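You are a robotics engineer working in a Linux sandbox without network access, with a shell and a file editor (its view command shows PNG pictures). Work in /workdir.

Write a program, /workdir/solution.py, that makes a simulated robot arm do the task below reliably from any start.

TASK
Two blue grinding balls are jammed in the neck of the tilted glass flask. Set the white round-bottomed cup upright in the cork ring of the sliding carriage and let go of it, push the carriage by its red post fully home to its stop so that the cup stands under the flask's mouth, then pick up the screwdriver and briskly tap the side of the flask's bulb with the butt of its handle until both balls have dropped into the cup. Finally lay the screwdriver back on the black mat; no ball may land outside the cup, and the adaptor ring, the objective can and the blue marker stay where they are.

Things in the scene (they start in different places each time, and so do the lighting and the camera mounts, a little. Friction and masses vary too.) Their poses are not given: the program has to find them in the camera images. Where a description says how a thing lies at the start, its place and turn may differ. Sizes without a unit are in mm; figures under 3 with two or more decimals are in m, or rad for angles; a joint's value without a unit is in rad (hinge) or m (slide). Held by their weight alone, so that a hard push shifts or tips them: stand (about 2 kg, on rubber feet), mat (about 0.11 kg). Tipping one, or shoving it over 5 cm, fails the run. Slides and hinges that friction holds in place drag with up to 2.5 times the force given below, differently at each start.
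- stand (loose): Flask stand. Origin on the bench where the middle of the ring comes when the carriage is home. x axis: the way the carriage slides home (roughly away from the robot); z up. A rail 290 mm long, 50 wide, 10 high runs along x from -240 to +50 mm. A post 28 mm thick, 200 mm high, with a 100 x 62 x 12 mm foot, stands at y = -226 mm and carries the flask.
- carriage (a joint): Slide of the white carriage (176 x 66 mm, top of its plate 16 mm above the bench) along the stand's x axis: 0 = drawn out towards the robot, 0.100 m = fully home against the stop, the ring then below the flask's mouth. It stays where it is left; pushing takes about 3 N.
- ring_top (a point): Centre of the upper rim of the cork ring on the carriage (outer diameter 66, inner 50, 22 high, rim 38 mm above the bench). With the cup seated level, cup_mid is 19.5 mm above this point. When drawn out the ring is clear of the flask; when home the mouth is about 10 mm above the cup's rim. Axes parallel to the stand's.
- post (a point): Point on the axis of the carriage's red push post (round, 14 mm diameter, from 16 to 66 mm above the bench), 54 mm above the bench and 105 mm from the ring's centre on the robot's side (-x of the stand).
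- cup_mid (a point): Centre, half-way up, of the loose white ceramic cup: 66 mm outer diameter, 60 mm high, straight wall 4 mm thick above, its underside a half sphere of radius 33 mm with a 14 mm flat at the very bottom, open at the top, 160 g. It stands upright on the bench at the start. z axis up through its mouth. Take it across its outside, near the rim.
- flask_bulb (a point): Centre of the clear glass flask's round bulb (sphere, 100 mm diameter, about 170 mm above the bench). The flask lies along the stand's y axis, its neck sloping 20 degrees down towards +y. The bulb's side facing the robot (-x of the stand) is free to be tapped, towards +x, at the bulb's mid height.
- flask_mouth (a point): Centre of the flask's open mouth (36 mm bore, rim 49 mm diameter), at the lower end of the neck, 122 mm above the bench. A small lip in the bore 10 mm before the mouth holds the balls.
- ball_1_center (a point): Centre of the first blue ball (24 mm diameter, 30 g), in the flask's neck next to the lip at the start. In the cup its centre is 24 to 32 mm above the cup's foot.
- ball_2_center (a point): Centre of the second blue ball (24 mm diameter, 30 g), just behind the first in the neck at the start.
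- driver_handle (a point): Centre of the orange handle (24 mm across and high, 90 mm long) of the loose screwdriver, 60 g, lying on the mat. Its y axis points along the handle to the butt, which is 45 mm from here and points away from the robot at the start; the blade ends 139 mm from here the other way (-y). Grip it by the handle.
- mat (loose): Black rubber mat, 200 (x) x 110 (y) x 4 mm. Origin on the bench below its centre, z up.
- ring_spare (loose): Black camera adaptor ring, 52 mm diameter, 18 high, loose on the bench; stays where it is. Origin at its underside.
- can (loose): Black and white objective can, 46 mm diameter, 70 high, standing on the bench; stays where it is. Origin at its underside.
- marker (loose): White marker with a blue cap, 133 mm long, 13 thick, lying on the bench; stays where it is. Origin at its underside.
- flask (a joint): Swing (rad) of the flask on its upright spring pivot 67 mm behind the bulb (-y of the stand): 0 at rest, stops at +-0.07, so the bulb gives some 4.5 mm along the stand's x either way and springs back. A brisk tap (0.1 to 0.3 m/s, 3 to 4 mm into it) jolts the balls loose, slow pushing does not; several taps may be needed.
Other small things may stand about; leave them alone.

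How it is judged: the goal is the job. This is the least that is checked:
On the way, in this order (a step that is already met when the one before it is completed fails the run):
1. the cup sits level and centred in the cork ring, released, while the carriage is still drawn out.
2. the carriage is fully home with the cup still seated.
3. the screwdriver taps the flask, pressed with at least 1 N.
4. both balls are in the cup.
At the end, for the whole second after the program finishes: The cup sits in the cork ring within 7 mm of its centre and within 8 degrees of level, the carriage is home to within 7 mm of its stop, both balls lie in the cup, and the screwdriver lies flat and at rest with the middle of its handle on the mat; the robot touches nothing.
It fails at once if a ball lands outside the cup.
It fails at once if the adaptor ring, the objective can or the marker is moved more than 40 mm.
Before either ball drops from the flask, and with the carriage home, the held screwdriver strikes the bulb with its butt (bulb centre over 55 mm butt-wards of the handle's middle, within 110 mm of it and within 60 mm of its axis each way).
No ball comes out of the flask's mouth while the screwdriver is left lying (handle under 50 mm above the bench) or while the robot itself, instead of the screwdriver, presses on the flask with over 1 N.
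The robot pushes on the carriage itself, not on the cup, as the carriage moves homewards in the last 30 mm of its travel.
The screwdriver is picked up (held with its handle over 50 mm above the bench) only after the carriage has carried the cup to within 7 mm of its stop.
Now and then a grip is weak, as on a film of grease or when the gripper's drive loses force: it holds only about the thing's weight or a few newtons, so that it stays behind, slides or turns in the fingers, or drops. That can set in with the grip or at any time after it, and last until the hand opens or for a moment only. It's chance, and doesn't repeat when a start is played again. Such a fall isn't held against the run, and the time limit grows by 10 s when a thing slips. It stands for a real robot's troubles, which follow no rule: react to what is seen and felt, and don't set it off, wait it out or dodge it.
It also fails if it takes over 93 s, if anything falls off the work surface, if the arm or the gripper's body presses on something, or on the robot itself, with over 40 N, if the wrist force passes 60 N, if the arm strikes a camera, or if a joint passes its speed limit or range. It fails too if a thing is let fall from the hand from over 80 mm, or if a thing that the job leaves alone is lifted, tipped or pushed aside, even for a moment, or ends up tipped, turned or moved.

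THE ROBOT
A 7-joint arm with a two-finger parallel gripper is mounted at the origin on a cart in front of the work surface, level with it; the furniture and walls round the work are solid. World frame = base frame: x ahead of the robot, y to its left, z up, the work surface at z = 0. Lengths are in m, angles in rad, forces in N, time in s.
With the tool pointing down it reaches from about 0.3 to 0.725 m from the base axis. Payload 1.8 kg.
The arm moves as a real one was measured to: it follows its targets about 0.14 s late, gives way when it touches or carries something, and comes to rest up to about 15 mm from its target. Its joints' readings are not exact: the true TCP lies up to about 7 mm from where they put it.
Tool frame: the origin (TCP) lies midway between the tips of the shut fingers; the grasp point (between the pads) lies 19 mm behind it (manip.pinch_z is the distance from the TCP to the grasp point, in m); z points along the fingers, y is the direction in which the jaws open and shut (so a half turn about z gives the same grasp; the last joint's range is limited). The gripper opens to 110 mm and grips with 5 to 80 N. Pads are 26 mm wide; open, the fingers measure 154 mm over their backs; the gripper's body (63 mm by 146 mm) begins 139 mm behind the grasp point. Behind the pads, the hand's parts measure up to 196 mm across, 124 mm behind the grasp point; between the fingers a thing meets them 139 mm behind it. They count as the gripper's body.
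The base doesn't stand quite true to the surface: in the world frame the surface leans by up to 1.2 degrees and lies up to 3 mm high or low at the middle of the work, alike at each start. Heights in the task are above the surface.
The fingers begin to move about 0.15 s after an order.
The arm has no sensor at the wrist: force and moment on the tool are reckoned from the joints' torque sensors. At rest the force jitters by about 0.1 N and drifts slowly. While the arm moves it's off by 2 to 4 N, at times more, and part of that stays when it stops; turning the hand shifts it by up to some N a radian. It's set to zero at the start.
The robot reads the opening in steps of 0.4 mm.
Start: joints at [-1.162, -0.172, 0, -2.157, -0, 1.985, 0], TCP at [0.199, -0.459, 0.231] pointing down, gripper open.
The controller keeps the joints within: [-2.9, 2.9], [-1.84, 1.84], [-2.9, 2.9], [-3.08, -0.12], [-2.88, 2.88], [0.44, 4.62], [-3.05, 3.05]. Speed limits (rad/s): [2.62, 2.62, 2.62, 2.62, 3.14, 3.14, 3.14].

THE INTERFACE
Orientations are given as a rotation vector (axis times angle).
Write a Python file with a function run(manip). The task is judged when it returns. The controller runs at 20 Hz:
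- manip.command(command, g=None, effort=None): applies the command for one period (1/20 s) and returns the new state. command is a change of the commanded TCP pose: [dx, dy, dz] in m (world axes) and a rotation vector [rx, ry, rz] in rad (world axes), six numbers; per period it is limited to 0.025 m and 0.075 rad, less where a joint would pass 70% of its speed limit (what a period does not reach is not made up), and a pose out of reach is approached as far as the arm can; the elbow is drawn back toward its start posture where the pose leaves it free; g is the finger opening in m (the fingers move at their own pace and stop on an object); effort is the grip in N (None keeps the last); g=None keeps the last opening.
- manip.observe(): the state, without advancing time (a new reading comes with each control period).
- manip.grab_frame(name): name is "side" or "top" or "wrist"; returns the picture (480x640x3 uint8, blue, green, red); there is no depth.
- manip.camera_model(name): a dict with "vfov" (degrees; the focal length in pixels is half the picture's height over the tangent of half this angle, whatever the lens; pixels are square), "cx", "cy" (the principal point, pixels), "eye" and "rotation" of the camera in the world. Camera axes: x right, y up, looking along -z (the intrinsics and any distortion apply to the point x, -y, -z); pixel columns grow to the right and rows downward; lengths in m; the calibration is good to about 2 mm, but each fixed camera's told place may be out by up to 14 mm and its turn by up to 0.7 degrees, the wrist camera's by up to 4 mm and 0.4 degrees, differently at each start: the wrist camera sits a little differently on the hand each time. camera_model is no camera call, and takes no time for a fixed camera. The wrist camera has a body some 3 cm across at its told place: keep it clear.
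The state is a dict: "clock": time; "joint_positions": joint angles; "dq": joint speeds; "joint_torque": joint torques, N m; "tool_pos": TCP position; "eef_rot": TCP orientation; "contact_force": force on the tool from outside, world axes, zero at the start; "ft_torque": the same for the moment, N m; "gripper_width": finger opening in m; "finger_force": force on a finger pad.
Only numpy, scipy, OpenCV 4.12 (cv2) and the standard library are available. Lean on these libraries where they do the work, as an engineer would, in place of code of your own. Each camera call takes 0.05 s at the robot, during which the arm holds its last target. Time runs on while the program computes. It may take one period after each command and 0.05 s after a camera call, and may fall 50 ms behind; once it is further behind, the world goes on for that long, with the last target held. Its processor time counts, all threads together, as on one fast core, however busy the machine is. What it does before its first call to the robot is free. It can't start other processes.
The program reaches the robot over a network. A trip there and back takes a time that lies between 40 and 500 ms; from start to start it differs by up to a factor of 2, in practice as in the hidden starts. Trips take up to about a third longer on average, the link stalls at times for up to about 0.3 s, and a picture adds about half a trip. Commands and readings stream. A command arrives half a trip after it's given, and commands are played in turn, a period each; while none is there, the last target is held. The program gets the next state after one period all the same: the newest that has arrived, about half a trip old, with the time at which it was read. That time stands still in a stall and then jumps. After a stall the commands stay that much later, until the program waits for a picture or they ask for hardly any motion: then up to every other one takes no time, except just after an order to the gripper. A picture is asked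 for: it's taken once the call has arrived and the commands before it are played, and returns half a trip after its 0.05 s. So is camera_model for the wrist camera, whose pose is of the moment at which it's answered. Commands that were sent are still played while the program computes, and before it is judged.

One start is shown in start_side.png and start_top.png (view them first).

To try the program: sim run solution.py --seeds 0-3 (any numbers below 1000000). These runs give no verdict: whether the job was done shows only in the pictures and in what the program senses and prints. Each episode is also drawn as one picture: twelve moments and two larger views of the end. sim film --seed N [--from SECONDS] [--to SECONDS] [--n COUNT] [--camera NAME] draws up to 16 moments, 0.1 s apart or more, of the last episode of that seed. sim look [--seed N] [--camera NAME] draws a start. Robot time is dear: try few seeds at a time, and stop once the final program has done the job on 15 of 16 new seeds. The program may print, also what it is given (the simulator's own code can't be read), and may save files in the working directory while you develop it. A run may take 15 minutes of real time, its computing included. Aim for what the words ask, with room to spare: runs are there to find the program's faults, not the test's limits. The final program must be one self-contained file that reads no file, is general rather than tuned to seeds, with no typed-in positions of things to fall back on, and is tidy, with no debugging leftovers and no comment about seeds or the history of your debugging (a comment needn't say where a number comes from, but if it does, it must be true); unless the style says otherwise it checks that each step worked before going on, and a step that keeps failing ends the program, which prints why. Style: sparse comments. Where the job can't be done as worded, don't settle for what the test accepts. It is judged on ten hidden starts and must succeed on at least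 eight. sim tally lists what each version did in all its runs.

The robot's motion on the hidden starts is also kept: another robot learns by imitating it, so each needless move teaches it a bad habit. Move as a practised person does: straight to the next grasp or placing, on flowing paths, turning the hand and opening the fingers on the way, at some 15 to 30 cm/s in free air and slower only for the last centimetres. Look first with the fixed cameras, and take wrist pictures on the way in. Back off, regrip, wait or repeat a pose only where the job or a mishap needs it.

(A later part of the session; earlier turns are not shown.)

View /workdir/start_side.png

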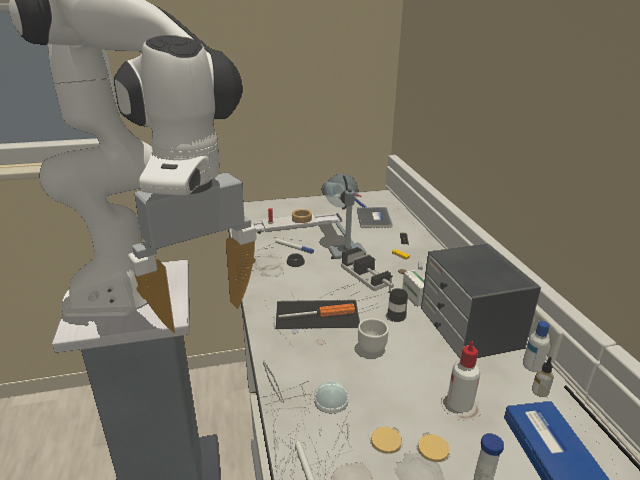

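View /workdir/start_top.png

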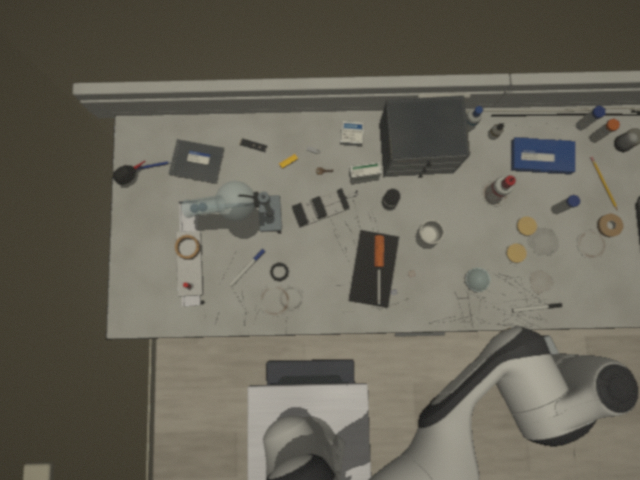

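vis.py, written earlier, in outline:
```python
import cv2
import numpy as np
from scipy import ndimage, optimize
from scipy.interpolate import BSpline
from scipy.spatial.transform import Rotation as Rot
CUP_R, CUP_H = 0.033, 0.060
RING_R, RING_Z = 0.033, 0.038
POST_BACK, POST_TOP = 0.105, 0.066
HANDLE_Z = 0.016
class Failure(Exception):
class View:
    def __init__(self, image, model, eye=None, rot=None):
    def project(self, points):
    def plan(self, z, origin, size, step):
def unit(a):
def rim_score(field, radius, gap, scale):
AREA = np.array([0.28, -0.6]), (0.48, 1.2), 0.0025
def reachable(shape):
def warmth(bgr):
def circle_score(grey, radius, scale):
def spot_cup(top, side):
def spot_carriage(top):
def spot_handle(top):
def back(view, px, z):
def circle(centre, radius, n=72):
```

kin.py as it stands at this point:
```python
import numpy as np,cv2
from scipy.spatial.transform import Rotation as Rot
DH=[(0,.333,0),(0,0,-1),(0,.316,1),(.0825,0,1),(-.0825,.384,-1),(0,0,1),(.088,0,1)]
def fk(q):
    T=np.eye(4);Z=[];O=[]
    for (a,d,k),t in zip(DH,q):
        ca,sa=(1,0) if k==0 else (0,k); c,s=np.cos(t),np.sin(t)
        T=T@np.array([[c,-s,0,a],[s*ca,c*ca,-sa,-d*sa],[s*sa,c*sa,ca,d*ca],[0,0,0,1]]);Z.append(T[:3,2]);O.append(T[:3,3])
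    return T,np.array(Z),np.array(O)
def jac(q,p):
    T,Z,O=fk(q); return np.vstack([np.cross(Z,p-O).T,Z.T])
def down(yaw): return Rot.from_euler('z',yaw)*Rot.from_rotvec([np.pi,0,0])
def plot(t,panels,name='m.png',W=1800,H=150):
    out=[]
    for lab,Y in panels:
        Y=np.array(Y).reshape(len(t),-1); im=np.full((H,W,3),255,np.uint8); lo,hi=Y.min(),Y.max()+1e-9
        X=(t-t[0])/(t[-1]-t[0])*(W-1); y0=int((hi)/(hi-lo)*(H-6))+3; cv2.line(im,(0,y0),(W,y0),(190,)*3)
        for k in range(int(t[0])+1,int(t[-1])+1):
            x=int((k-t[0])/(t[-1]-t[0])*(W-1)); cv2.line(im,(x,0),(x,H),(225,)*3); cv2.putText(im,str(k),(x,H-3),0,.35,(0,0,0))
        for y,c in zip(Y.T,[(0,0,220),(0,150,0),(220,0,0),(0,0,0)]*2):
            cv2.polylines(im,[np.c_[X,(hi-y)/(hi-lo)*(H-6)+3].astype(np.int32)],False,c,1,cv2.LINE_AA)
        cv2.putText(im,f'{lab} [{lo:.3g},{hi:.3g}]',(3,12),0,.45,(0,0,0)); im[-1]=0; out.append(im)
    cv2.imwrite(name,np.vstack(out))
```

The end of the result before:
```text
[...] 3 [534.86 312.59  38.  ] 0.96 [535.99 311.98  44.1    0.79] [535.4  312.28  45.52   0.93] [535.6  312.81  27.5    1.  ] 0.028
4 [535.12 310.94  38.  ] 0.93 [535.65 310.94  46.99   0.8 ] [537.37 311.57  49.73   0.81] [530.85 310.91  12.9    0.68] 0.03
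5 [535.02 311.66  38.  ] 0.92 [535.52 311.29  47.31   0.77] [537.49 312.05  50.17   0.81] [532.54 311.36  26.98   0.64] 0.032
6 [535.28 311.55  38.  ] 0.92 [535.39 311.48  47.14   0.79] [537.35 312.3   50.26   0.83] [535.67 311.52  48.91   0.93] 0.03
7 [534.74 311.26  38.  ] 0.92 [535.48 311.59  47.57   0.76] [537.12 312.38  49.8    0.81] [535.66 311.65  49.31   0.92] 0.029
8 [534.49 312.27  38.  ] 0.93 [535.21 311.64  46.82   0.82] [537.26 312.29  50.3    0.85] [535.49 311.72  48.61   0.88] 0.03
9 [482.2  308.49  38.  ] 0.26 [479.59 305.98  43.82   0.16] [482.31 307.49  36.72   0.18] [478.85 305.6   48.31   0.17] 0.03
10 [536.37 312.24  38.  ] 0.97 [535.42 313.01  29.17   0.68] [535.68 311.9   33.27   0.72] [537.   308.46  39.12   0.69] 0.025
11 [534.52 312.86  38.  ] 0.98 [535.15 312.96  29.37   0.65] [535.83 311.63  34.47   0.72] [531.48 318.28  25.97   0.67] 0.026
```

```bash
cd /workdir; cat > t6.py <<'E'
from vis import *
import pickle
l,P=pickle.load(open('d/p1_3075775.pkl','rb'));o=[]
for i,c,rr in [(0,(.4863,-.4125,.055),(33,29)),(1,(.487,-.413,.055),(33,29))]+[(k,(.5086,.3456,.038),(33,25)) for k in (2,3,4,10)]:
    v=View(*P[i][:2]); p=v.plan(c[2],np.array(c[:2])-.05,(.1,.1),.0002).astype(np.uint8)
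    for r in rr:
        for q in circle(np.array([250,250,0]),r*5): cv2.circle(p,(int(q[0]),int(q[1])),1,(255,0,0))
    o.append(p)
cv2.imwrite('m.png',np.vstack([np.hstack(o[:3]),np.hstack(o[3:])]))
E
python3 t6.py
```

View /workdir/m.png

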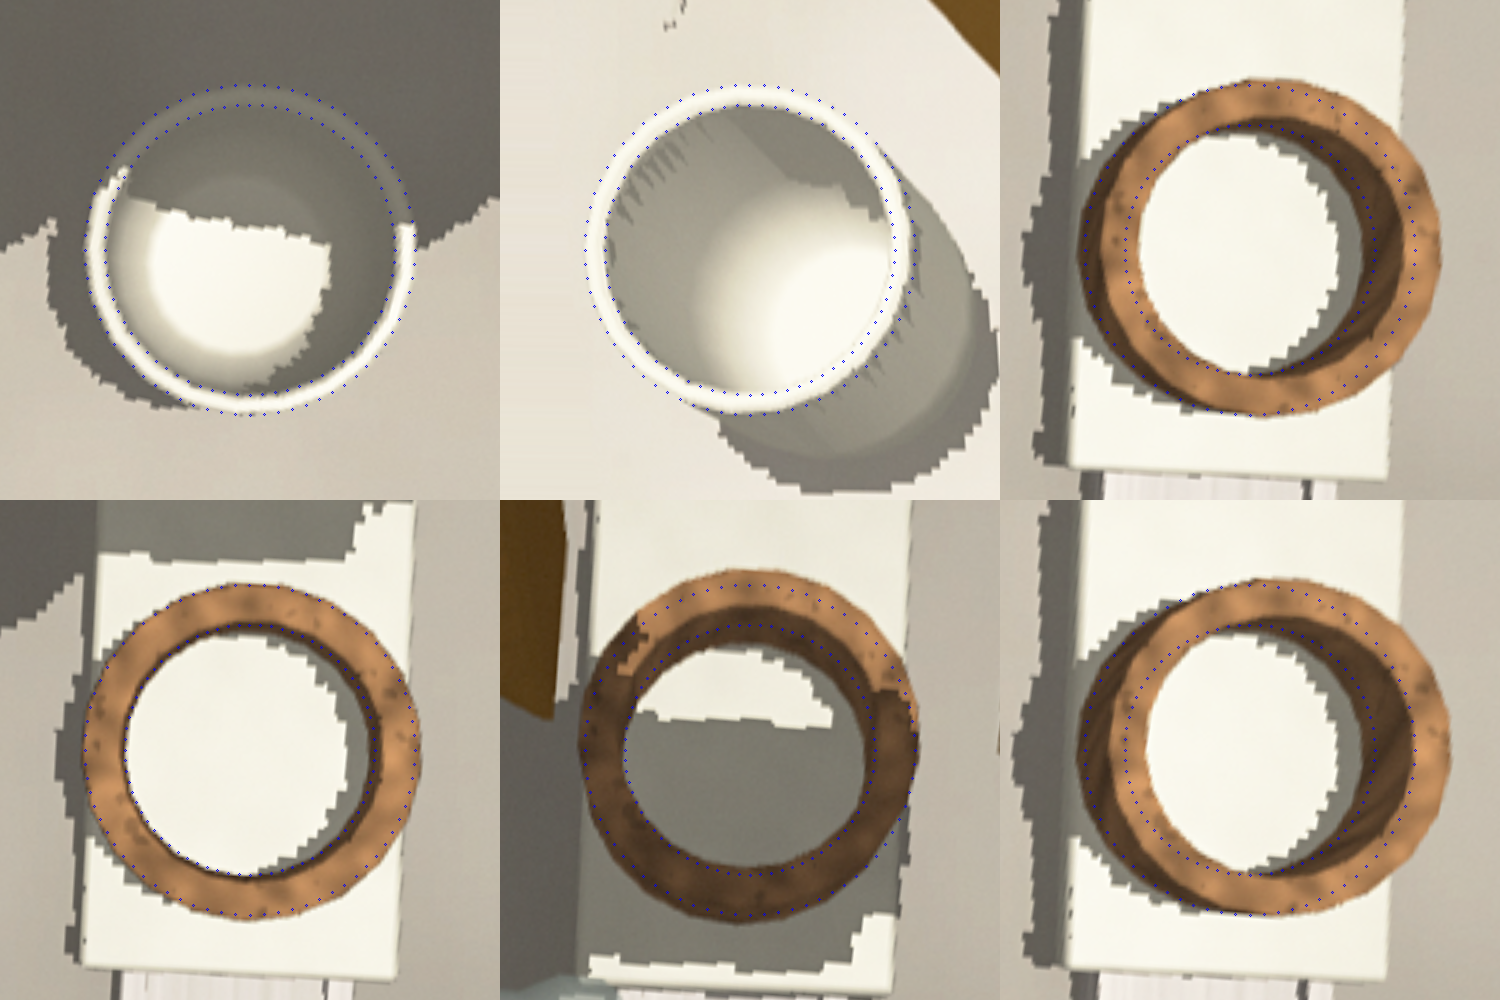

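```bash
cd /workdir; cat > t7.py <<'E'
from vis import *
import pickle,glob,time
np.set_printoptions(precision=2,suppress=True,linewidth=200)
def tool_view(im,c,s):
    R=Rot.from_rotvec(s['eef_rot']); return View(im,c,R.inv().apply(c['eye']-s['tool_pos']),R.inv()*Rot.from_rotvec(c['rotation']))
def tips(v,w):
    o=[]
    for sg in (-1,1):
        c=np.rint(v.project([.011,sg*w/2,0])).astype(int)-14
        p=cv2.resize(warmth(v.image[c[1]:c[1]+29,c[0]:c[0]+29])[0],None,fx=4,fy=4); lo,hi=np.percentile(p,[40,95])
        n,lab,st,_=cv2.connectedComponentsWithStats((p>(lo+hi)/2).astype(np.uint8)); p=np.argwhere(lab==1+st[1:,4].argmax())[:,::-1]
        o.append(back(v,(p[np.argmin(p[:,1]+sg*p[:,0])]-1.5)/4+c,0))
    return np.array(o)*1e3
A=[]
for f in glob.glob('d/st_*'):
    d=pickle.load(open(f,'rb'));t=tips(tool_view(*d['wrist'],d['s']),.11052);A.append([t[:,0].mean(),t[:,1].mean(),t[1,1]-t[0,1]])
print(np.mean(A,0),np.std(A,0))
d=pickle.load(open('d/st_3075775.pkl','rb'));v=tool_view(*d['wrist'],d['s']);print(back(v,(402.5,272.5),0)*1e3,back(v,(400.7,324.5),0)*1e3)
print([(r,int(np.argmax(warmth(v.image[r,394:420])[0]>.5))) for r in range(316,334)])
for f in glob.glob('d/p1*'):
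    l,P=pickle.load(open(f,'rb'))
    for i,(im,c,s) in enumerate(P):
        t=tips(tool_view(im,c,s),s['gripper_width']);print('w',round(s['gripper_width']*1e3,1),t.mean(0),round(t[1,1]-t[0,1],1),end=' ')
        v=View(im,c);o=s['tool_pos'][:2]+[.03,0]-.22
        if i<2: print();continue
        sc=cv2.GaussianBlur(rim_score(warmth(v.plan(.038,o,(.44,.44),.002))[0],14.5,6,.4),(0,0),1)
        x0=np.r_[o+.002*np.array(np.unravel_index(sc.argmax(),sc.shape)),.049]
        def outline(p):
            cs=[]
            for r,sg in((.033,1),(.025,-1)):
                q=circle(p,r); q[:,2]-=.022*(sg*((q-p)*(v.eye-q)).sum(1)>0); cs.append(v.project(q))
            return cs
        p,q=fit_outline(v,outline,x0,warmth(im)[0],floor=.1);print(p*1e3,round(q,2))
        if i==3:
            ring=p
        if i==4 and '307' in f: print('balls',back(v,(381.5,127.5),.122+.01)*1e3,back(v,(444.5,125),.13+.01)*1e3,'post',back(v,(300,454),.076)*1e3,'stop',back(v,(282,53),.03)*1e3)
        if i==11 and '307' in f:
            rays=np.array([np.linalg.solve(v.P,[*x,1]) for x in [(222,115),(270,158),(332,173),(390,158),(435,115),(462,50)]]);rays/=np.linalg.norm(rays,axis=1)[:,None]
            r=optimize.least_squares(lambda p:np.linalg.norm(np.cross(rays,np.r_[p,.177]-v.eye),axis=1)-.05,[.61,.2]);print('bulb',r.x*1e3,r.fun*1e3)
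E
python3 t7.py
```

```text
[ 10.24  -1.62 111.47] [1.72 1.77 0.75]
[ 8.86 55.63  0.  ] [-17.04  55.78   0.  ]
[(316, 7), (317, 7), (318, 7), (319, 7), (320, 7), (321, 6), (322, 6), (323, 6), (324, 6), (325, 7), (326, 7), (327, 7), (328, 8), (329, 8), (330, 9), (331, 9), (332, 10), (333, 10)]
w 90.0 [ 8.6  -0.17  0.  ] 91.1 
w 50.0 [ 8.9  -0.19  0.  ] 50.4 
w 65.9 [ 8.45 -0.2   0.  ] 67.0 [508.36 347.54  44.85] 0.6
w 65.9 [ 8.58 -0.16  0.  ] 66.8 [508.92 345.36  46.31] 0.83
w 65.9 [ 8.6 -0.1  0. ] 66.7 [508.12 344.85  45.35] 0.77
balls [590.22 294.67 132.  ] [589.2  271.38 140.  ] post [402.98 347.41  76.  ] stop [636.52 338.64  30.  ]
w 65.9 [ 8.63 -0.27  0.  ] 67.0 [507.83 345.2   45.42] 0.77
w 65.9 [ 8.53 -0.21  0.  ] 66.8 [507.81 345.33  45.6 ] 0.79
w 65.9 [ 8.53 -0.2   0.  ] 66.8 [507.7  345.41  45.45] 0.79
w 65.9 [ 8.53 -0.2   0.  ] 66.8 [507.61 345.51  45.33] 0.8
w 6.1 [ 8.54 -0.41  0.  ] 6.1 [509.4  345.16  44.37] 0.38
w 24.1 [ 8.5 -0.2  0. ] 24.4 [508.24 349.09  44.39] 0.58
w 24.1 [ 8.48 -0.22  0.  ] 24.4 [507.71 349.05  44.4 ] 0.58
bulb [584.72 184.21] [ 0.08 -0.12 -0.05  0.33 -0.34  0.14]
w 90.0 [ 9.42 -3.77  0.  ] 90.3 
w 50.0 [ 9.51 -3.85  0.  ] 50.4 
w 65.9 [ 9.24 -4.03  0.  ] 66.4 [535.09 312.99  44.17] 0.73
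w 65.9 [ 9.3  -4.09  0.  ] 66.5 [535.5  312.51  45.06] 0.86
w 65.9 [13.61 -1.36  0.  ] 71.3 [535.33 311.14  45.21] 0.83
w 65.9 [13.65 -3.56  0.  ] 67.3 [535.18 311.53  45.26] 0.83
w 65.9 [13.64 -3.22  0.  ] 68.1 [535.02 311.7   45.09] 0.81
w 65.9 [13.58 -3.64  0.  ] 67.1 [534.9  311.83  45.05] 0.84
w 65.9 [13.64 -4.88  0.  ] 64.7 [534.91 311.87  45.  ] 0.85
w 6.1 [8.62 1.3  0.  ] -4.2 [484.09 310.88  35.78] 0.07
w 24.1 [ 9.38 -3.77  0.  ] 24.1 [534.78 314.52  43.63] 0.64
w 24.1 [ 9.36 -3.91  0.  ] 24.3 [534.01 314.71  43.16] 0.64
```

```bash
cd /workdir; cat > solution.py <<'E'
"""Seat the cup, push the carriage home, tap the two balls out of the flask, put the screwdriver back."""
import cv2
import numpy as np
from scipy import ndimage, optimize
from scipy.spatial.transform import Rotation as Rot

cv2.setNumThreads(1)

DT = 0.05
UP = np.array([0.0, 0.0, 1.0])
DOWNWARD = Rot.from_rotvec([np.pi, 0, 0])
FAST, NEAR, SLOW = 0.28, 0.16, 0.05
PAD_HALF = 0.013

CUP_R, CUP_H, CUP_WALL = 0.033, 0.060, 0.027
CUP_RIM_EDGES = (0.0325, 0.0293)
CUP_GRIP_DEPTH, CUP_OPEN, CUP_EFFORT = 0.030, 0.088, 30
RING_R, RING_BORE, RING_H, RING_Z = 0.0327, 0.0248, 0.022, 0.038
RIM_OVER_RING = 0.0495
POST_R, POST_BACK, POST_Z = 0.007, 0.105, 0.066
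BULB_R, BALL_R = 0.050, 0.012
# In the stand's frame.
BULB = np.array([0, -0.159, 0.170])
JAMMED = np.array([[0, -0.048, 0.123], [0, -0.071, 0.131]])
HANDLE_R, HANDLE_HALF, HANDLE_Z = 0.012, 0.045, 0.016
HANDLE_GRIP = np.array([-0.005, 0, -0.008])
HANDLE_OPEN, HANDLE_EFFORT = 0.050, 45


class Failure(Exception):
    pass


class Slip(Exception):
    pass


def turn(yaw, vector):
    return Rot.from_euler("z", yaw).apply(vector)


def heading(vector):
    return np.arctan2(vector[1], vector[0])


def pose(point, yaw, tilt=(0, 0)):
    return np.r_[point, tilt, yaw]


def attitude(p):
    return Rot.from_euler("zxy", [p[5], p[3], p[4]]) * DOWNWARD


def circle(centre, radius, n=72):
    a = np.arange(n) * 2 * np.pi / n
    return centre + radius * np.c_[np.cos(a), np.sin(a), np.zeros(n)]


# ---------------------------------------------------------------- vision

class View:
    def __init__(self, image, model, eye=None, rot=None):
        f = image.shape[0] / 2 / np.tan(np.radians(model["vfov"]) / 2)
        K = np.array([[f, 0, model["cx"]], [0, f, model["cy"]], [0, 0, 1]])
        rot = Rot.from_rotvec(model["rotation"]) if rot is None else rot
        self.image = image
        self.eye = np.array(model["eye"] if eye is None else eye)
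        self.P = K @ np.diag([1, -1, -1]) @ rot.as_matrix().T

    def project(self, points):
        h = (np.asarray(points) - self.eye) @ self.P.T
        return h[..., :2] / h[..., 2:]

    def locate(self, pixel, z):
        ray = np.linalg.solve(self.P, np.r_[pixel, 1.0])
        return self.eye + ray * (z - self.eye[2]) / ray[2]


class Plan:
    """A view resampled on the level plane through centre; rows run along x, columns along y."""

    def __init__(self, view, centre, half, step):
        half = np.broadcast_to(half, 2)
        self.corner, self.step = centre - np.r_[half, 0], step
        H = view.P @ np.column_stack([[0, step, 0], [step, 0, 0], self.corner - view.eye])
        size = tuple(round(2 * h / step) + 1 for h in half[::-1])
        flags = cv2.INTER_LINEAR | cv2.WARP_INVERSE_MAP
        self.image = cv2.warpPerspective(view.image, H, size, flags=flags, borderMode=cv2.BORDER_REPLICATE)
        self.grey, self.warm, self.red = channels(self.image)

    def points(self, cells):
        return self.corner + self.step * np.insert(np.asarray(cells, float), 2, 0, axis=-1)

    def distance(self, point):
        i, j = np.indices(self.grey.shape)
        return np.hypot(self.corner[0] + i * self.step - point[0], self.corner[1] + j * self.step - point[1])

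    def peak(self, score):
        return self.points(np.unravel_index(score.argmax(), score.shape)), score.max()


def channels(image):
    """Log brightness, log red over blue, log red over green."""
    b, g, r = cv2.split(cv2.log(image.astype(np.float32) + 8))
    return (b + g + r) / 3, r - b, r - g


def blur(field, sigma):
    return cv2.GaussianBlur(field, (0, 0), sigma)


def blobs(mask, least):
    n, labels, stats, _ = cv2.connectedComponentsWithStats(mask.astype(np.uint8))
    order = sorted(range(1, n), key=lambda k: -stats[k, cv2.CC_STAT_AREA])
    return [np.argwhere(labels == k) for k in order if stats[k, cv2.CC_STAT_AREA] >= least]


def ridge_score(field, radius, gap, scale):
    """How much of a bright circular band lies round each cell, at most 1."""
    pad = int(radius + gap) + 2
    big, (h, w) = np.pad(field, pad, mode="edge"), field.shape
    score = np.zeros_like(field)
    for u in circle(0, 1, 20)[:, :2]:
        mid, d = np.rint(u * radius).astype(int) + pad, np.rint(u * gap).astype(int)
        inner, on, outer = (big[i:i + h, j:j + w] for i, j in (mid - d, mid, mid + d))
        score += np.clip(on - np.maximum(inner, outer), -scale / 2, scale)
    return score / (20 * scale)


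def edge_score(grey, radius, scale=0.012):
    """How much of a circular edge of either sign lies round each cell, at most 1."""
    gi, gj = cv2.Sobel(grey, -1, 0, 1) / 8, cv2.Sobel(grey, -1, 1, 0) / 8
    norm = gi * gi + gj * gj + scale ** 2
    i, j = np.indices((2 * int(radius) + 7,) * 2) - int(radius) - 3
    band = np.exp(-0.5 * (np.hypot(i, j) - radius) ** 2)
    band, a = band / band.sum(), 2 * np.arctan2(j, i)
    return (cv2.filter2D((gi * gi - gj * gj) / norm, -1, band * np.cos(a))
            + cv2.filter2D(2 * gi * gj / norm, -1, band * np.sin(a))).clip(0)


def fit_outline(field, outline, start, floor, reaches=(4, 2, 1.5)):
    """Fit outline(params), a list of pixel curves, to edges; returns params and the share that fits."""
    params = np.array(start, float)
    for reach in reaches:
        curves = outline(params)
        pixels, tangent = np.vstack(curves), np.vstack([np.gradient(c, axis=0) for c in curves])
        normal = tangent[:, ::-1] * [1, -1] / np.linalg.norm(tangent, axis=1, keepdims=True)
        steps = np.arange(-reach - 1, reach + 1.01, 0.25)
        at = (pixels[:, None] + steps[:, None] * normal[:, None]).astype(np.float32)
        profile = cv2.remap(field, at, None, cv2.INTER_CUBIC, borderValue=np.nan)
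        slope, steps = np.nan_to_num(profile[:, 6:-2] - profile[:, 2:-6]), steps[4:-4]
        best = (slope * np.exp(-0.3 * (steps / reach) ** 2)).argmax(1)
        seen = (slope.max(1) > floor) & (best > 0) & (best < len(steps) - 1)
        edge = pixels + steps[best, None] * normal
        fit = optimize.least_squares(lambda p: seen * ((np.vstack(outline(p)) - edge) * normal).sum(1),
                                     params, loss="cauchy", f_scale=reach / 3, x_scale=1e-3, max_nfev=8)
        params = fit.x
    return params, np.mean(seen & (abs(fit.fun) < 1))


def bench_plan(view, z):
    """The part of the bench within the arm's reach."""
    plan = Plan(view, np.array([0.52, 0, z]), (0.24, 0.6), 0.0025)
    return plan, plan.distance((0, 0)) < 0.78


def cup_score(plan):
    size = (round(0.045 / plan.step),) * 2
    white = ((cv2.blur(plan.grey, size) > np.median(plan.grey) - 0.75)
             & (cv2.blur(plan.warm, size) < np.median(plan.warm) + 0.25))
    return edge_score(plan.grey, 0.031 / plan.step) * white


def rim_score(plan):
    return blur(ridge_score(plan.grey, 0.031 / plan.step, 0.005 / plan.step, 0.06), 0.7).clip(0)


def cork_score(plan):
    return blur(ridge_score(blur(plan.warm, 1), 0.029 / plan.step, 0.012 / plan.step, 0.4), 1)


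def spot_cup(top, side):
    (above, reach), (aside, _) = bench_plan(top, CUP_H), bench_plan(side, CUP_H)
    # The two cameras may disagree by some centimetres.
    support = cv2.dilate(cup_score(aside) * (0.3 + rim_score(aside)), np.ones((25, 45)))
    rim, score = above.peak(cup_score(above) * support * reach)
    return rim if score > 0.15 else None


def spot_carriage(top):
    plan, reach = bench_plan(top, RING_Z)
    ring, score = plan.peak(cork_score(plan) * reach)
    plan = Plan(top, np.r_[ring[0] - 0.07, ring[1], 0.05], (0.07, 0.13), 0.001)
    red = blur(plan.red - np.median(plan.red), 4)
    post, redness = plan.peak(red * (abs(plan.distance(ring) - POST_BACK) < 0.015))
    if score < 0.3 or redness < 0.15:
        raise Failure("the carriage is not to be seen")
    return ring, heading(ring - post)


def find_handle(plan, allowed=True):
    """Centre of the orange handle and the heading of its butt."""
    warm, red = blur(plan.warm, 1), blur(plan.red, 1)
    mask = (warm > np.median(warm) + 0.45) & (red > np.median(red) + 0.25) & allowed
    for cells in blobs(mask, 0.001 / plan.step ** 2):
        points = plan.points(cells)
        yaw = heading(np.linalg.eigh(np.cov(points[:, :2].T))[1][:, 1])
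        low, high = np.percentile(turn(-yaw, points), [1, 99], axis=0)
        length, width, _ = high - low
        if 0.070 < length < 0.105 and 0.015 < width < 0.038:
            centre = turn(yaw, (low + high) / 2)
            yaw = max((yaw, yaw - np.copysign(np.pi, yaw)), key=lambda a: blade_score(plan, centre, a))
            return centre, yaw
    return None


def blade_score(plan, centre, yaw):
    lines = []
    for side in np.arange(-0.010, 0.0101, 0.002):
        points = centre + turn(yaw, np.linspace([-0.06, side, 0], [-0.11, side, 0], 15))
        lines.append(ndimage.map_coordinates(plan.grey, ((points - plan.corner) / plan.step).T[:2], order=1))
    return np.median(np.max(lines[3:8], 0) - np.maximum(lines[0], lines[-1])) + 0.03 * np.cos(yaw)


def find_rim(view, guess, within, known_height=False):
    """Centre of the cup's rim in a wrist view; its size gives its height."""
    found = []
    for dz in (0,) if known_height else (-0.012, 0, 0.012):
        plan = Plan(view, guess + dz * UP, within + 0.04, 0.0015 if within < 0.1 else 0.0025)
        found.append(plan.peak(cup_score(plan) * (0.15 + rim_score(plan)) * (plan.distance(guess) < within)))
    start, score = max(found, key=lambda f: f[1])

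    def outline(p):
        outer, inner = (view.project(circle(np.r_[p, guess[2]][:3], r)) for r in CUP_RIM_EDGES)
        return [outer, inner[::-1]]

    rim, share = fit_outline(channels(view.image)[0], outline, start[:2] if known_height else start, 0.015)
    rim = np.r_[rim, guess[2]][:3]
    return rim if share > 0.35 and abs(rim[2] - guess[2]) < 0.035 else None


def find_ring(view, guess):
    plan = Plan(view, guess, 0.09, 0.002)
    start, _ = plan.peak(cork_score(plan) * (plan.distance(guess) < 0.05))

    def outline(p):
        outer, inner = circle(p, RING_R), circle(p, RING_BORE)[::-1]
        # A wall that faces the camera shows down to its foot.
        outer[:, 2] -= RING_H * (((outer - p) * (view.eye - outer)).sum(1) > 0)
        inner[:, 2] -= RING_H * (((inner - p) * (view.eye - inner)).sum(1) < 0)
        return [view.project(outer), view.project(inner)]

    ring, share = fit_outline(channels(view.image)[1], outline, start, 0.06, (6, 3, 2))
    return ring if share > 0.3 and abs(ring[2] - guess[2]) < 0.03 else None


def find_post(view, guess):
    """Centre of the red post's top."""
    plan = Plan(view, guess, 0.03, 0.0004)
    for cells in blobs(plan.red - 0.5 * plan.warm > 0.28, 500):
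        points = plan.points(cells)
        away = (points.mean(0) - view.eye) * [1, 1, 0]
        away /= np.linalg.norm(away)
        along = (points - points.mean(0)) @ away
        return points.mean(0) + away * (np.percentile(along, 99.7) - POST_R)
    return None


def ball_score(plan):
    """How much bluer a ball-sized disc is than its surroundings."""
    r = BALL_R / plan.step
    d = np.hypot(*(np.indices((2 * int(1.4 * r) + 1,) * 2) - int(1.4 * r)))
    disc, halo = d < r, (d >= r) & (d < 1.4 * r)
    return cv2.filter2D(plan.warm, -1, halo / halo.sum() - disc / disc.sum())


def find_travel(view, ring, yaw):
    """How far ahead of the ring the balls in the flask's neck are, and where the first one is."""
    plans = [Plan(view, ring - RING_Z * UP + turn(yaw, ball + [0.088, 0, 0]), 0.045, 0.001) for ball in JAMMED]
    middle = plans[0].corner + [0.045, 0.045, 0]
    ball, score = plans[0].peak(sum(map(ball_score, plans)) * (plans[0].distance(middle) < 0.025))
    return ball if score > 0.05 else None


def fingertip_offset(view, width):
    """Error of the wrist camera's told place, from the fingertips in a view in the tool frame."""
    errors = []
    for side in (-1, 1):
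        tip = np.array([PAD_HALF, side * width / 2, 0])
        u, v = np.rint(view.project(tip)).astype(int) - [20, 16]
        patch = cv2.resize(channels(view.image[v:v + 41, u:u + 41])[1], None, fx=4, fy=4)
        finger = blobs(patch > np.percentile(patch, [40, 95]).mean(), 500)
        if not finger:
            return np.zeros(3)
        corner = finger[0][np.argmin(finger[0] @ [1, side])][::-1]
        errors.append(tip - view.locate((corner - 1.5) / 4 + [u, v], 0))
    return np.mean(errors, 0) if np.linalg.norm(errors[0] - errors[1]) < 0.004 else np.zeros(3)


# ---------------------------------------------------------------- arm

class Arm:
    """Poses are [x, y, z, tilt about x, tilt about y, yaw]."""

    TRIM_LIMIT = np.array([0.018, 0.018, 0.018, 0.05, 0.05, 0.05])

    def __init__(self, manip):
        self.manip = manip
        self.state = manip.observe()
        self.goal = self.sent = self.start = self.pose
        self.goals = [self.goal] * 20
        self.trim = np.zeros(6)
        self.late = 0.0
        self.held = None
        self.camera = manip.camera_model("wrist")
        self.camera_rot = self.rot.inv() * Rot.from_rotvec(self.camera["rotation"])
        self.camera_at = self.to_tool(self.camera["eye"])
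        view = View(manip.grab_frame("wrist"), self.camera, self.camera_at, self.camera_rot)
        self.camera_at = self.camera_at + fingertip_offset(view, self.width)

    @property
    def at(self):
        return np.array(self.state["tool_pos"])

    @property
    def rot(self):
        return Rot.from_rotvec(self.state["eef_rot"])

    @property
    def pose(self):
        yaw, *tilt = (self.rot * DOWNWARD.inv()).as_euler("zxy")
        return pose(self.at, yaw, tilt)

    @property
    def force(self):
        return np.array(self.state["contact_force"])

    @property
    def width(self):
        return self.state["gripper_width"]

    def to_tool(self, point):
        return self.rot.inv().apply(point - self.at)

    def step(self, goal, free=None, gain=0.17, g=None, effort=None):
        """One period towards goal. Sag and joint friction are trimmed out, except along free."""
        recent = np.array(self.goals[-6 - int(self.late):-3])
        error = np.clip(self.pose, recent.min(0), recent.max(0)) - self.pose
        if free is not None:
            error[:3] -= free * (error[:3] @ free)
        self.trim = np.clip(self.trim + gain / (1 + self.late / 4) * error, -self.TRIM_LIMIT, self.TRIM_LIMIT)
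        target, clock = goal + self.trim, self.state["clock"]
        change = np.r_[target[:3] - self.sent[:3], (attitude(target) * attitude(self.sent).inv()).as_rotvec()]
        self.state = self.manip.command(change, g, effort)
        self.goal, self.sent, self.goals = goal, target, self.goals[1:] + [goal]
        if self.state["clock"] == clock:
            self.late = min(self.late + 1, 8)
        elif np.linalg.norm(change) < 0.001:
            self.late = max(self.late - 0.5, 0)
        if self.held is not None and self.width < self.held - 0.005:
            self.held = None
            raise Slip

    def move(self, *legs, g=None, free=None, until=None, blend=4):
        """Follow (pose, speed) legs with rounded corners; True if until() stopped the move."""
        path, last = [self.goal[None]], self.goal
        for goal, speed in legs:
            seconds = max(np.linalg.norm((goal - last)[:3]) / speed, np.linalg.norm((goal - last)[3:]) / 1.1)
            path.append(np.linspace(last, goal, max(round(seconds / DT), 1) + 1)[1:])
            last = goal
        window = np.hanning(2 * blend + 3)
        path = np.pad(np.vstack(path), ((blend - 1, blend), (0, 0)), mode="edge")
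        for k, goal in enumerate(ndimage.convolve1d(path, window / window.sum(), axis=0, mode="nearest")):
            self.step(goal, free, g=g if k == 0 else None)
            if until is not None and until():
                return True
        return False

    def settle(self, tolerance, periods=12, free=None):
        for _ in range(periods):
            error = self.goal[:3] - self.at
            if np.linalg.norm(error if free is None else np.cross(error, free)) < tolerance:
                break
            self.step(self.goal, free)

    def hold(self, periods):
        for _ in range(periods):
            self.step(self.goal, gain=0)

    def fingers(self, g, effort=None):
        """Open or shut, until the fingers arrive or stop on something."""
        self.held = None
        widths = []
        for k in range(40):
            self.step(self.goal, gain=0, g=g if k == 0 else None, effort=effort if k == 0 else None)
            widths.append(self.width)
            pressing = k > 5 and self.state["finger_force"] > 0.3 and np.ptp(widths[-3:]) < 0.0005 and g < self.width
            if pressing or abs(self.width - g) < 0.002:
                break

    def grip(self, size, effort):
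        self.fingers(0.0, effort)
        if abs(self.width - size) > 0.006:
            raise Slip
        self.held = self.width

    def look(self):
        for _ in range(10):
            before, clock = self.at, self.state["clock"]
            self.step(self.goal, gain=0)
            if self.state["clock"] > clock and np.linalg.norm(self.at - before) < 0.0006:
                break
        image = self.manip.grab_frame("wrist")
        self.state, self.late = self.manip.observe(), 0.0
        self.goals = [self.goal] * len(self.goals)
        return View(image, self.camera, self.at + self.rot.apply(self.camera_at), self.rot * self.camera_rot)

    def fixed_view(self, name):
        return View(self.manip.grab_frame(name), self.manip.camera_model(name))

    def lower(self, depth, press, speed=0.03):
        """Go down by at most depth until the load is taken with press newtons."""
        before = self.force[2]
        return self.move((self.goal - pose(depth * UP, 0), speed), free=UP, blend=1,
                         until=lambda: self.force[2] - before > press)


# ---------------------------------------------------------------- job

class Job:
    def __init__(self, manip):
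        self.arm = Arm(manip)
        top = self.arm.fixed_view("top")
        self.cup = spot_cup(top, self.arm.fixed_view("side"))
        self.ring, self.yaw = spot_carriage(top)
        self.driver = find_handle(*bench_plan(top, HANDLE_Z))
        if self.cup is None or self.driver is None:
            raise Failure("the cup or the screwdriver is not to be seen")
        self.levels = []

    def bench(self, point):
        """Height of the bench near point, from the things measured so far."""
        return np.interp(point[1], *zip(*sorted(self.levels))) if self.levels else 0.0

    def by_ring(self, x, y, z):
        """A pose in the stand's axes, from the bench under the drawn-out ring."""
        return pose(self.ring + turn(self.yaw, [x, y, z - RING_Z]), self.yaw)

    def pick_cup(self):
        arm = self.arm
        yaw = heading(self.cup) / 2
        arm.move((pose(self.cup + turn(yaw, [-0.04, 0, 0.07]), yaw), FAST), g=CUP_OPEN)
        rim = find_rim(arm.look(), self.cup, 0.07)
        print("rim", rim, self.cup)
        self.levels.append((rim[1], rim[2] - CUP_H))
        arm.move((pose(rim + 0.03 * UP, yaw), NEAR), (pose(rim - 0.01 * UP, yaw), 0.12),
                 (pose(rim - CUP_GRIP_DEPTH * UP, yaw), 0.07))
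        arm.settle(0.0015)
        arm.grip(2 * CUP_R, CUP_EFFORT)

    def seat_cup(self):
        arm = self.arm
        lift = arm.goal + pose(0.105 * UP, 0)
        arm.move((lift, 0.22), (self.by_ring(-0.06, -0.28, 0.135), FAST), (self.by_ring(-0.045, 0, 0.12), FAST))
        view = arm.look()
        ring = find_ring(view, self.ring)
        rim = find_rim(view, arm.at + CUP_GRIP_DEPTH * UP, 0.02)
        print("ring", ring, self.ring, "held", arm.to_tool(rim))
        self.ring = ring
        self.levels.append((ring[1], ring[2] - RING_Z))
        held = arm.to_tool(rim) * [1, -1, -1]
        seat = pose(ring + RIM_OVER_RING * UP - turn(self.yaw, held), self.yaw)
        arm.move((seat + pose(0.035 * UP, 0), NEAR), (seat + pose(0.006 * UP, 0), 0.07))
        arm.settle(0.001, free=UP)
        print("over", arm.pose - seat)
        print(arm.lower(0.02, 4.0), arm.pose - seat)
        arm.hold(3)
        print("down", arm.pose - seat)
        arm.fingers(CUP_OPEN)
        arm.hold(2)
        view = arm.look()
        rim = find_rim(view, ring + RIM_OVER_RING * UP, 0.03)
        self.ball = find_travel(view, ring, self.yaw)
        print("seated", rim - ring, "ball", turn(-self.yaw, self.ball - ring))

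    def push_home(self):
        arm = self.arm
        arm.move((self.by_ring(-0.155, 0, 0.05), NEAR),
                 until=None)
        arm.step(arm.goal, g=0.005, effort=30)
        post = find_post(arm.look(), self.by_ring(-POST_BACK, 0, POST_Z)[:3])
        print("yaw", self.yaw, heading(self.ring - post), np.linalg.norm((self.ring - post)[:2]))
        self.yaw = heading(self.ring - post)
        along = turn(self.yaw, [1, 0, 0])
        travel = (self.ball - self.ring) @ along
        print("ball", turn(-self.yaw, self.ball - self.ring))
        touch = -POST_BACK - POST_R - PAD_HALF
        arm.move((self.by_ring(touch - 0.015, 0, 0.036), 0.08))
        arm.fingers(0.005)
        arm.move((self.by_ring(touch + travel - 0.015, 0, 0.036), 0.08), (self.by_ring(touch + travel + 0.016, 0, 0.036), 0.03), free=along)
        post = find_post(arm.look(), self.by_ring(travel - POST_BACK, 0, POST_Z)[:3])
        print("travel", travel, turn(-self.yaw, post - self.ring) + [POST_BACK, 0, 0], turn(-self.yaw, arm.at - self.ring) - [touch, 0, 0])
        self.travel = travel

    def pick_driver(self):
        arm = self.arm
        centre, yaw = self.driver
        centre = np.r_[centre[:2], self.bench(centre) + HANDLE_Z]
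        arm.move((arm.goal + pose(turn(self.yaw, [-0.035, 0, 0.02]), 0), NEAR),
                 (arm.goal + pose(turn(self.yaw, [-0.04, -0.03, 0.085]), 0), FAST),
                 (pose(centre + turn(yaw, [-0.055, 0, 0.105]), yaw), FAST), g=HANDLE_OPEN)
        found = find_handle(Plan(arm.look(), centre + 0.004 * UP, 0.13, 0.001))
        print("handle", found, self.driver)
        centre, yaw = found[0] - 0.004 * UP, found[1]
        self.rest = pose(centre + turn(yaw, HANDLE_GRIP), yaw)
        arm.move((self.rest + pose(0.06 * UP, 0), NEAR), (self.rest + pose(0.02 * UP, 0), 0.12), (self.rest, 0.06))
        arm.settle(0.0015)
        arm.grip(2 * HANDLE_R, HANDLE_EFFORT)

    def tap(self):
        arm = self.arm
        x = self.travel - BULB_R - HANDLE_HALF + HANDLE_GRIP[0]
        z = BULB[2] + HANDLE_GRIP[2]
        arm.move((arm.goal + pose(0.10 * UP, 0), 0.22), (self.by_ring(x - 0.04, BULB[1] - 0.08, z), FAST),
                 (self.by_ring(x - 0.04, BULB[1], z), NEAR), (self.by_ring(x - 0.02, BULB[1], z), 0.08))
        arm.look()
        arm.move((self.by_ring(x - 0.06, BULB[1], z), 0.08))
        along = pose(turn(self.yaw, [1, 0, 0]), 0)
        base = arm.goal
        for prof in ([10,20,30,20,10], [10,20,30,20,10], [8,20,32,44,22], [8,20,32,44,22], [12,24,36,12,-6,-6], [12,24,36,12,-6,-6], [20,40,40,18,-4], [8,16,24,32,40,16,-8]):
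            arm.hold(6)
            x0 = arm.at @ along[:3]; out = []
            for p in prof + [0] * 8:
                arm.step(base + along * p / 1000, gain=0)
                out.append(turn(-self.yaw, arm.at - base[:3]))
            print(prof, round(1e3*(x0 - base[:3] @ along[:3]),1), '\n', np.round(1e3 * np.array(out).T, 1))

    def lay_driver(self):
        arm = self.arm
        arm.move((arm.goal + pose(turn(self.yaw, [-0.025, -0.08, 0]), 0), FAST), (self.rest + pose(0.11 * UP, 0), FAST),
                 (self.rest + pose(0.03 * UP, 0), NEAR), (self.rest + pose(0.006 * UP, 0), 0.07))
        arm.settle(0.002)
        print(arm.lower(0.016, 3.0), arm.pose - self.rest)
        arm.fingers(HANDLE_OPEN)
        arm.move((self.rest + pose(0.05 * UP, 0), NEAR), (self.rest + pose(turn(self.rest[5], [-0.04, 0, 0.11]), 0), FAST))
        print(find_handle(Plan(arm.look(), self.rest[:3] + 0.012 * UP, 0.13, 0.001)))


def run(manip):
    job = Job(manip)
    job.pick_cup()
    job.seat_cup()
    job.push_home()
    job.pick_driver()
    job.tap()
    job.lay_driver()
E
cat > wrap.py <<'E'

# ---- dev wrapper
import pickle, traceback
np.set_printoptions(precision=4, suppress=True, linewidth=200)
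_run = run
class _M:
    def __init__(s, m): s.m=m; s.log=[]; s.pics=[]; s.id=0; s.pinch_z=m.pinch_z
    def command(s,c,g=None,effort=None):
        if 'inject' in globals(): g,effort=inject(s,g,effort)
        st=s.m.command(c,g,effort); s.log.append((np.array(c),g,st)); return st
    def observe(s): return s.m.observe()
    def camera_model(s,n):
        c=s.m.camera_model(n)
        if n=='top': s.id=int(c['eye'][0]*1e7)
        return c
    def grab_frame(s,n): return s.m.grab_frame(n)
def run(m):
    M=_M(m); goals=[]
    vi=View.__init__
    def init(self,*a,**k):
        vi(self,*a,**k); M.pics.append((self.image,self.eye,self.P,m.observe()))
    View.__init__=init
    st=Arm.step
    def step(self,goal,*a,**k):
        goals.append(goal); return st(self,goal,*a,**k)
    Arm.step=step
    try: _run(M)
    except Exception: print(traceback.format_exc()[-700:])
    finally:
        print('id',M.id); pickle.dump((M.log,goals,M.pics),open('d/r_%d.pkl'%M.id,'wb'))
E
cat > go.sh <<'E'
cat solution.py $2 wrap.py > dev.py; sim run dev.py --seeds $1
E
cat > show.py <<'E'
from kin import *
import pickle,sys
l,G,P=pickle.load(open(f'd/r_{sys.argv[1]}.pkl','rb'))
c=[p[0].copy() for p in P[3:]]
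for im,p in zip(c,P[3:]): cv2.putText(im,'%.1f'%p[3]['clock'],(5,470),0,.8,(0,255,255),2)
n=3 if len(c)<10 else 4
c+=[c[0]*0]*(-len(c)%n); im=np.vstack([np.hstack(c[i:i+n]) for i in range(0,len(c),n)]); cv2.imwrite('m2.png',cv2.resize(im,None,fx=3/n*.85,fy=3/n*.85,interpolation=cv2.INTER_AREA))
g=lambda k:np.array([s[k] for _,_,s in l]); t=g('clock');G=np.array(G)[:len(t)];X=g('tool_pos')
S=P[0][3]['tool_pos']+np.cumsum([c[:3] for c,_,_ in l],0); lag=lambda A:np.vstack([A[:1]]*4+[A[:-4]])
k=(t>float(sys.argv[2]))&(t<float(sys.argv[3])) if len(sys.argv)>2 else t>-1
plot(t[k],[(a,b[k]) for a,b in [('pos',X),('err',(X-lag(G)[:,:3]).clip(-.012,.012)),('trim',S-G[:,:3]),('F',g('contact_force')),('w',g('gripper_width')),('ff',g('finger_force'))]],H=170)
E
cat > t8.py <<'E'
from solution import *
import pickle,glob,time
np.set_printoptions(precision=4,suppress=True,linewidth=200)
for f in sorted(glob.glob('d/st_*')):
    d=pickle.load(open(f,'rb')); top,side=View(*d['top']),View(*d['side']);s=d['s'];R=Rot.from_rotvec(s['eef_rot']);im,c=d['wrist']
    print(spot_cup(top,side),spot_carriage(top),find_handle(*bench_plan(top,HANDLE_Z)),fingertip_offset(View(im,c,R.inv().apply(c['eye']-s['tool_pos']),R.inv()*Rot.from_rotvec(c['rotation'])),.1105))
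for f in glob.glob('d/p1*'):
    l,P=pickle.load(open(f,'rb'));V=[View(*p[:2]) for p in P]
    print(find_rim(V[0],P[0][2]['tool_pos']+[.05,0,-.09],.07));r=find_ring(V[3],P[4][2]['tool_pos']-[0,0,.077]);print(r,find_post(V[9],P[9][2]['tool_pos']+[.045,0,-.01]),find_handle(Plan(V[1],P[1][2]['tool_pos']+[.04,0,-.1],.13,.001)),find_travel(V[4],r,-.02 if '307' in f else .29))
E
python3 t8.py
```

```text
[ 0.495  -0.3925  0.06  ] (array([0.46 , 0.365, 0.038]), np.float64(0.048505612240383536)) (array([ 0.5875, -0.2207,  0.016 ]), np.float64(-0.0376418117868873)) [0.0047 0.0016 0.    ]
[ 0.5175 -0.405   0.06  ] (array([0.48  , 0.3325, 0.038 ]), np.float64(-0.06720632578236484)) (array([ 0.4937, -0.0982,  0.016 ]), np.float64(0.15592938860760297)) [ 0.0045 -0.0007  0.    ]
[ 0.5625 -0.3625  0.06  ] (array([0.49  , 0.3825, 0.038 ]), np.float64(-0.028838156871118913)) (array([ 0.4705, -0.2097,  0.016 ]), np.float64(0.15942019922387862)) [0.0049 0.0007 0.    ]
[ 0.555  -0.3325  0.06  ] (array([0.52 , 0.34 , 0.038]), np.float64(0.25436805855326605)) (array([ 0.4991, -0.1543,  0.016 ]), np.float64(0.22151021869502063)) [0.0036 0.0003 0.    ]
[ 0.505 -0.365  0.06 ] (array([0.475 , 0.3775, 0.038 ]), np.float64(-0.018865686021670797)) (array([ 0.5699, -0.212 ,  0.016 ]), np.float64(0.05949638754082631)) [0.0013 0.0019 0.    ]
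[ 0.5475 -0.4325  0.06  ] (array([0.53  , 0.3275, 0.038 ]), np.float64(0.04946456860159139)) (array([ 0.4825, -0.2267,  0.016 ]), np.float64(-0.012344383894492772)) [0.0033 0.004  0.    ]
[ 0.5525 -0.3825  0.06  ] (array([0.4975, 0.39  , 0.038 ]), np.float64(-0.048039932847762604)) (array([ 0.5261, -0.2626,  0.016 ]), np.float64(0.054071888838246984)) [0.004  0.0006 0.    ]
[ 0.515  -0.4075  0.06  ] (array([0.505 , 0.3325, 0.038 ]), np.float64(-0.06720632578236488)) (array([ 0.5087, -0.2212,  0.016 ]), np.float64(0.0020677967031597078)) [0.0025 0.0052 0.    ]
[ 0.5625 -0.37    0.06  ] (array([0.5025, 0.4   , 0.038 ]), np.float64(-0.05818667081360432)) (array([ 0.5237, -0.1547,  0.016 ]), np.float64(0.16641620670146473)) [0.002  0.0029 0.    ]
[ 0.4825 -0.3475  0.06  ] (array([0.5325, 0.38  , 0.038 ]), np.float64(-0.048039932847762604)) (array([ 0.5355, -0.157 ,  0.016 ]), np.float64(0.11484604570693113)) [0.0044 0.0001 0.    ]
[ 0.4925 -0.415   0.06  ] (array([0.535 , 0.3275, 0.038 ]), np.float64(-0.01941503590231806)) (array([ 0.5219, -0.2553,  0.016 ]), np.float64(-0.2350271367309933)) [0.0033 0.0036 0.    ]
[ 0.5375 -0.4325  0.06  ] (array([0.5075, 0.3325, 0.038 ]), np.float64(0.05762842747747402)) (array([ 0.5203, -0.1995,  0.016 ]), np.float64(-0.17060353378986104)) [0.0001 0.0015 0.    ]
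[ 0.515  -0.2925  0.06  ] (array([0.475 , 0.3725, 0.038 ]), np.float64(0.09678404510747397)) (array([ 0.5099, -0.1548,  0.016 ]), np.float64(0.04349146179117325)) [-0.0018  0.0043  0.    ]
[ 0.585 -0.375  0.06 ] (array([0.5275, 0.3225, 0.038 ]), np.float64(0.27043612515300025)) (array([ 0.5011, -0.231 ,  0.016 ]), np.float64(-0.12585879881451012)) [0.0038 0.0039 0.    ]
[ 0.505 -0.385  0.06 ] (array([0.4825, 0.325 , 0.038 ]), np.float64(0.16514867741462694)) (array([ 0.5805, -0.2315,  0.016 ]), np.float64(-0.23399429244623526)) [0.0025 0.0004 0.    ]
[ 0.59 -0.35  0.06] (array([0.515, 0.41 , 0.038]), np.float64(-0.05654343694481744)) (array([ 0.5716, -0.2116,  0.016 ]), np.float64(0.14887004079541244)) [ 0.0007  0.0006 -0.    ]
[ 0.58 -0.38  0.06] (array([0.54 , 0.33 , 0.038]), np.float64(0.009615088299702526)) (array([ 0.5569, -0.2353,  0.016 ]), np.float64(0.3105735821579656)) [ 0.002  -0.0013  0.    ]
[ 0.4875 -0.41    0.06  ] (array([0.52  , 0.3425, 0.038 ]), np.float64(-0.0678568228563039)) (array([ 0.5771, -0.2428,  0.016 ]), np.float64(-0.03059137888316199)) [0.0044 0.0004 0.    ]
[ 0.47   -0.4575  0.06  ] (array([0.495 , 0.3225, 0.038 ]), np.float64(0.14189705460416407)) (array([ 0.5774, -0.2224,  0.016 ]), np.float64(-0.050379074946948155)) [0.0024 0.0011 0.    ]
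[ 0.4862 -0.4126  0.055 ]
[0.5089 0.3451 0.0488] [0.404  0.3486 0.0743] (array([ 0.5709, -0.2411,  0.0205]), np.float64(-0.008880824472181637)) [0.59   0.2954 0.1338]
[ 0.6002 -0.3951  0.0534]
[0.5354 0.3124 0.0476] [0.4354 0.2815 0.0751] (array([ 0.5117, -0.2461,  0.0158]), np.float64(-0.12138525655298205)) [0.6294 0.2906 0.1326]
```

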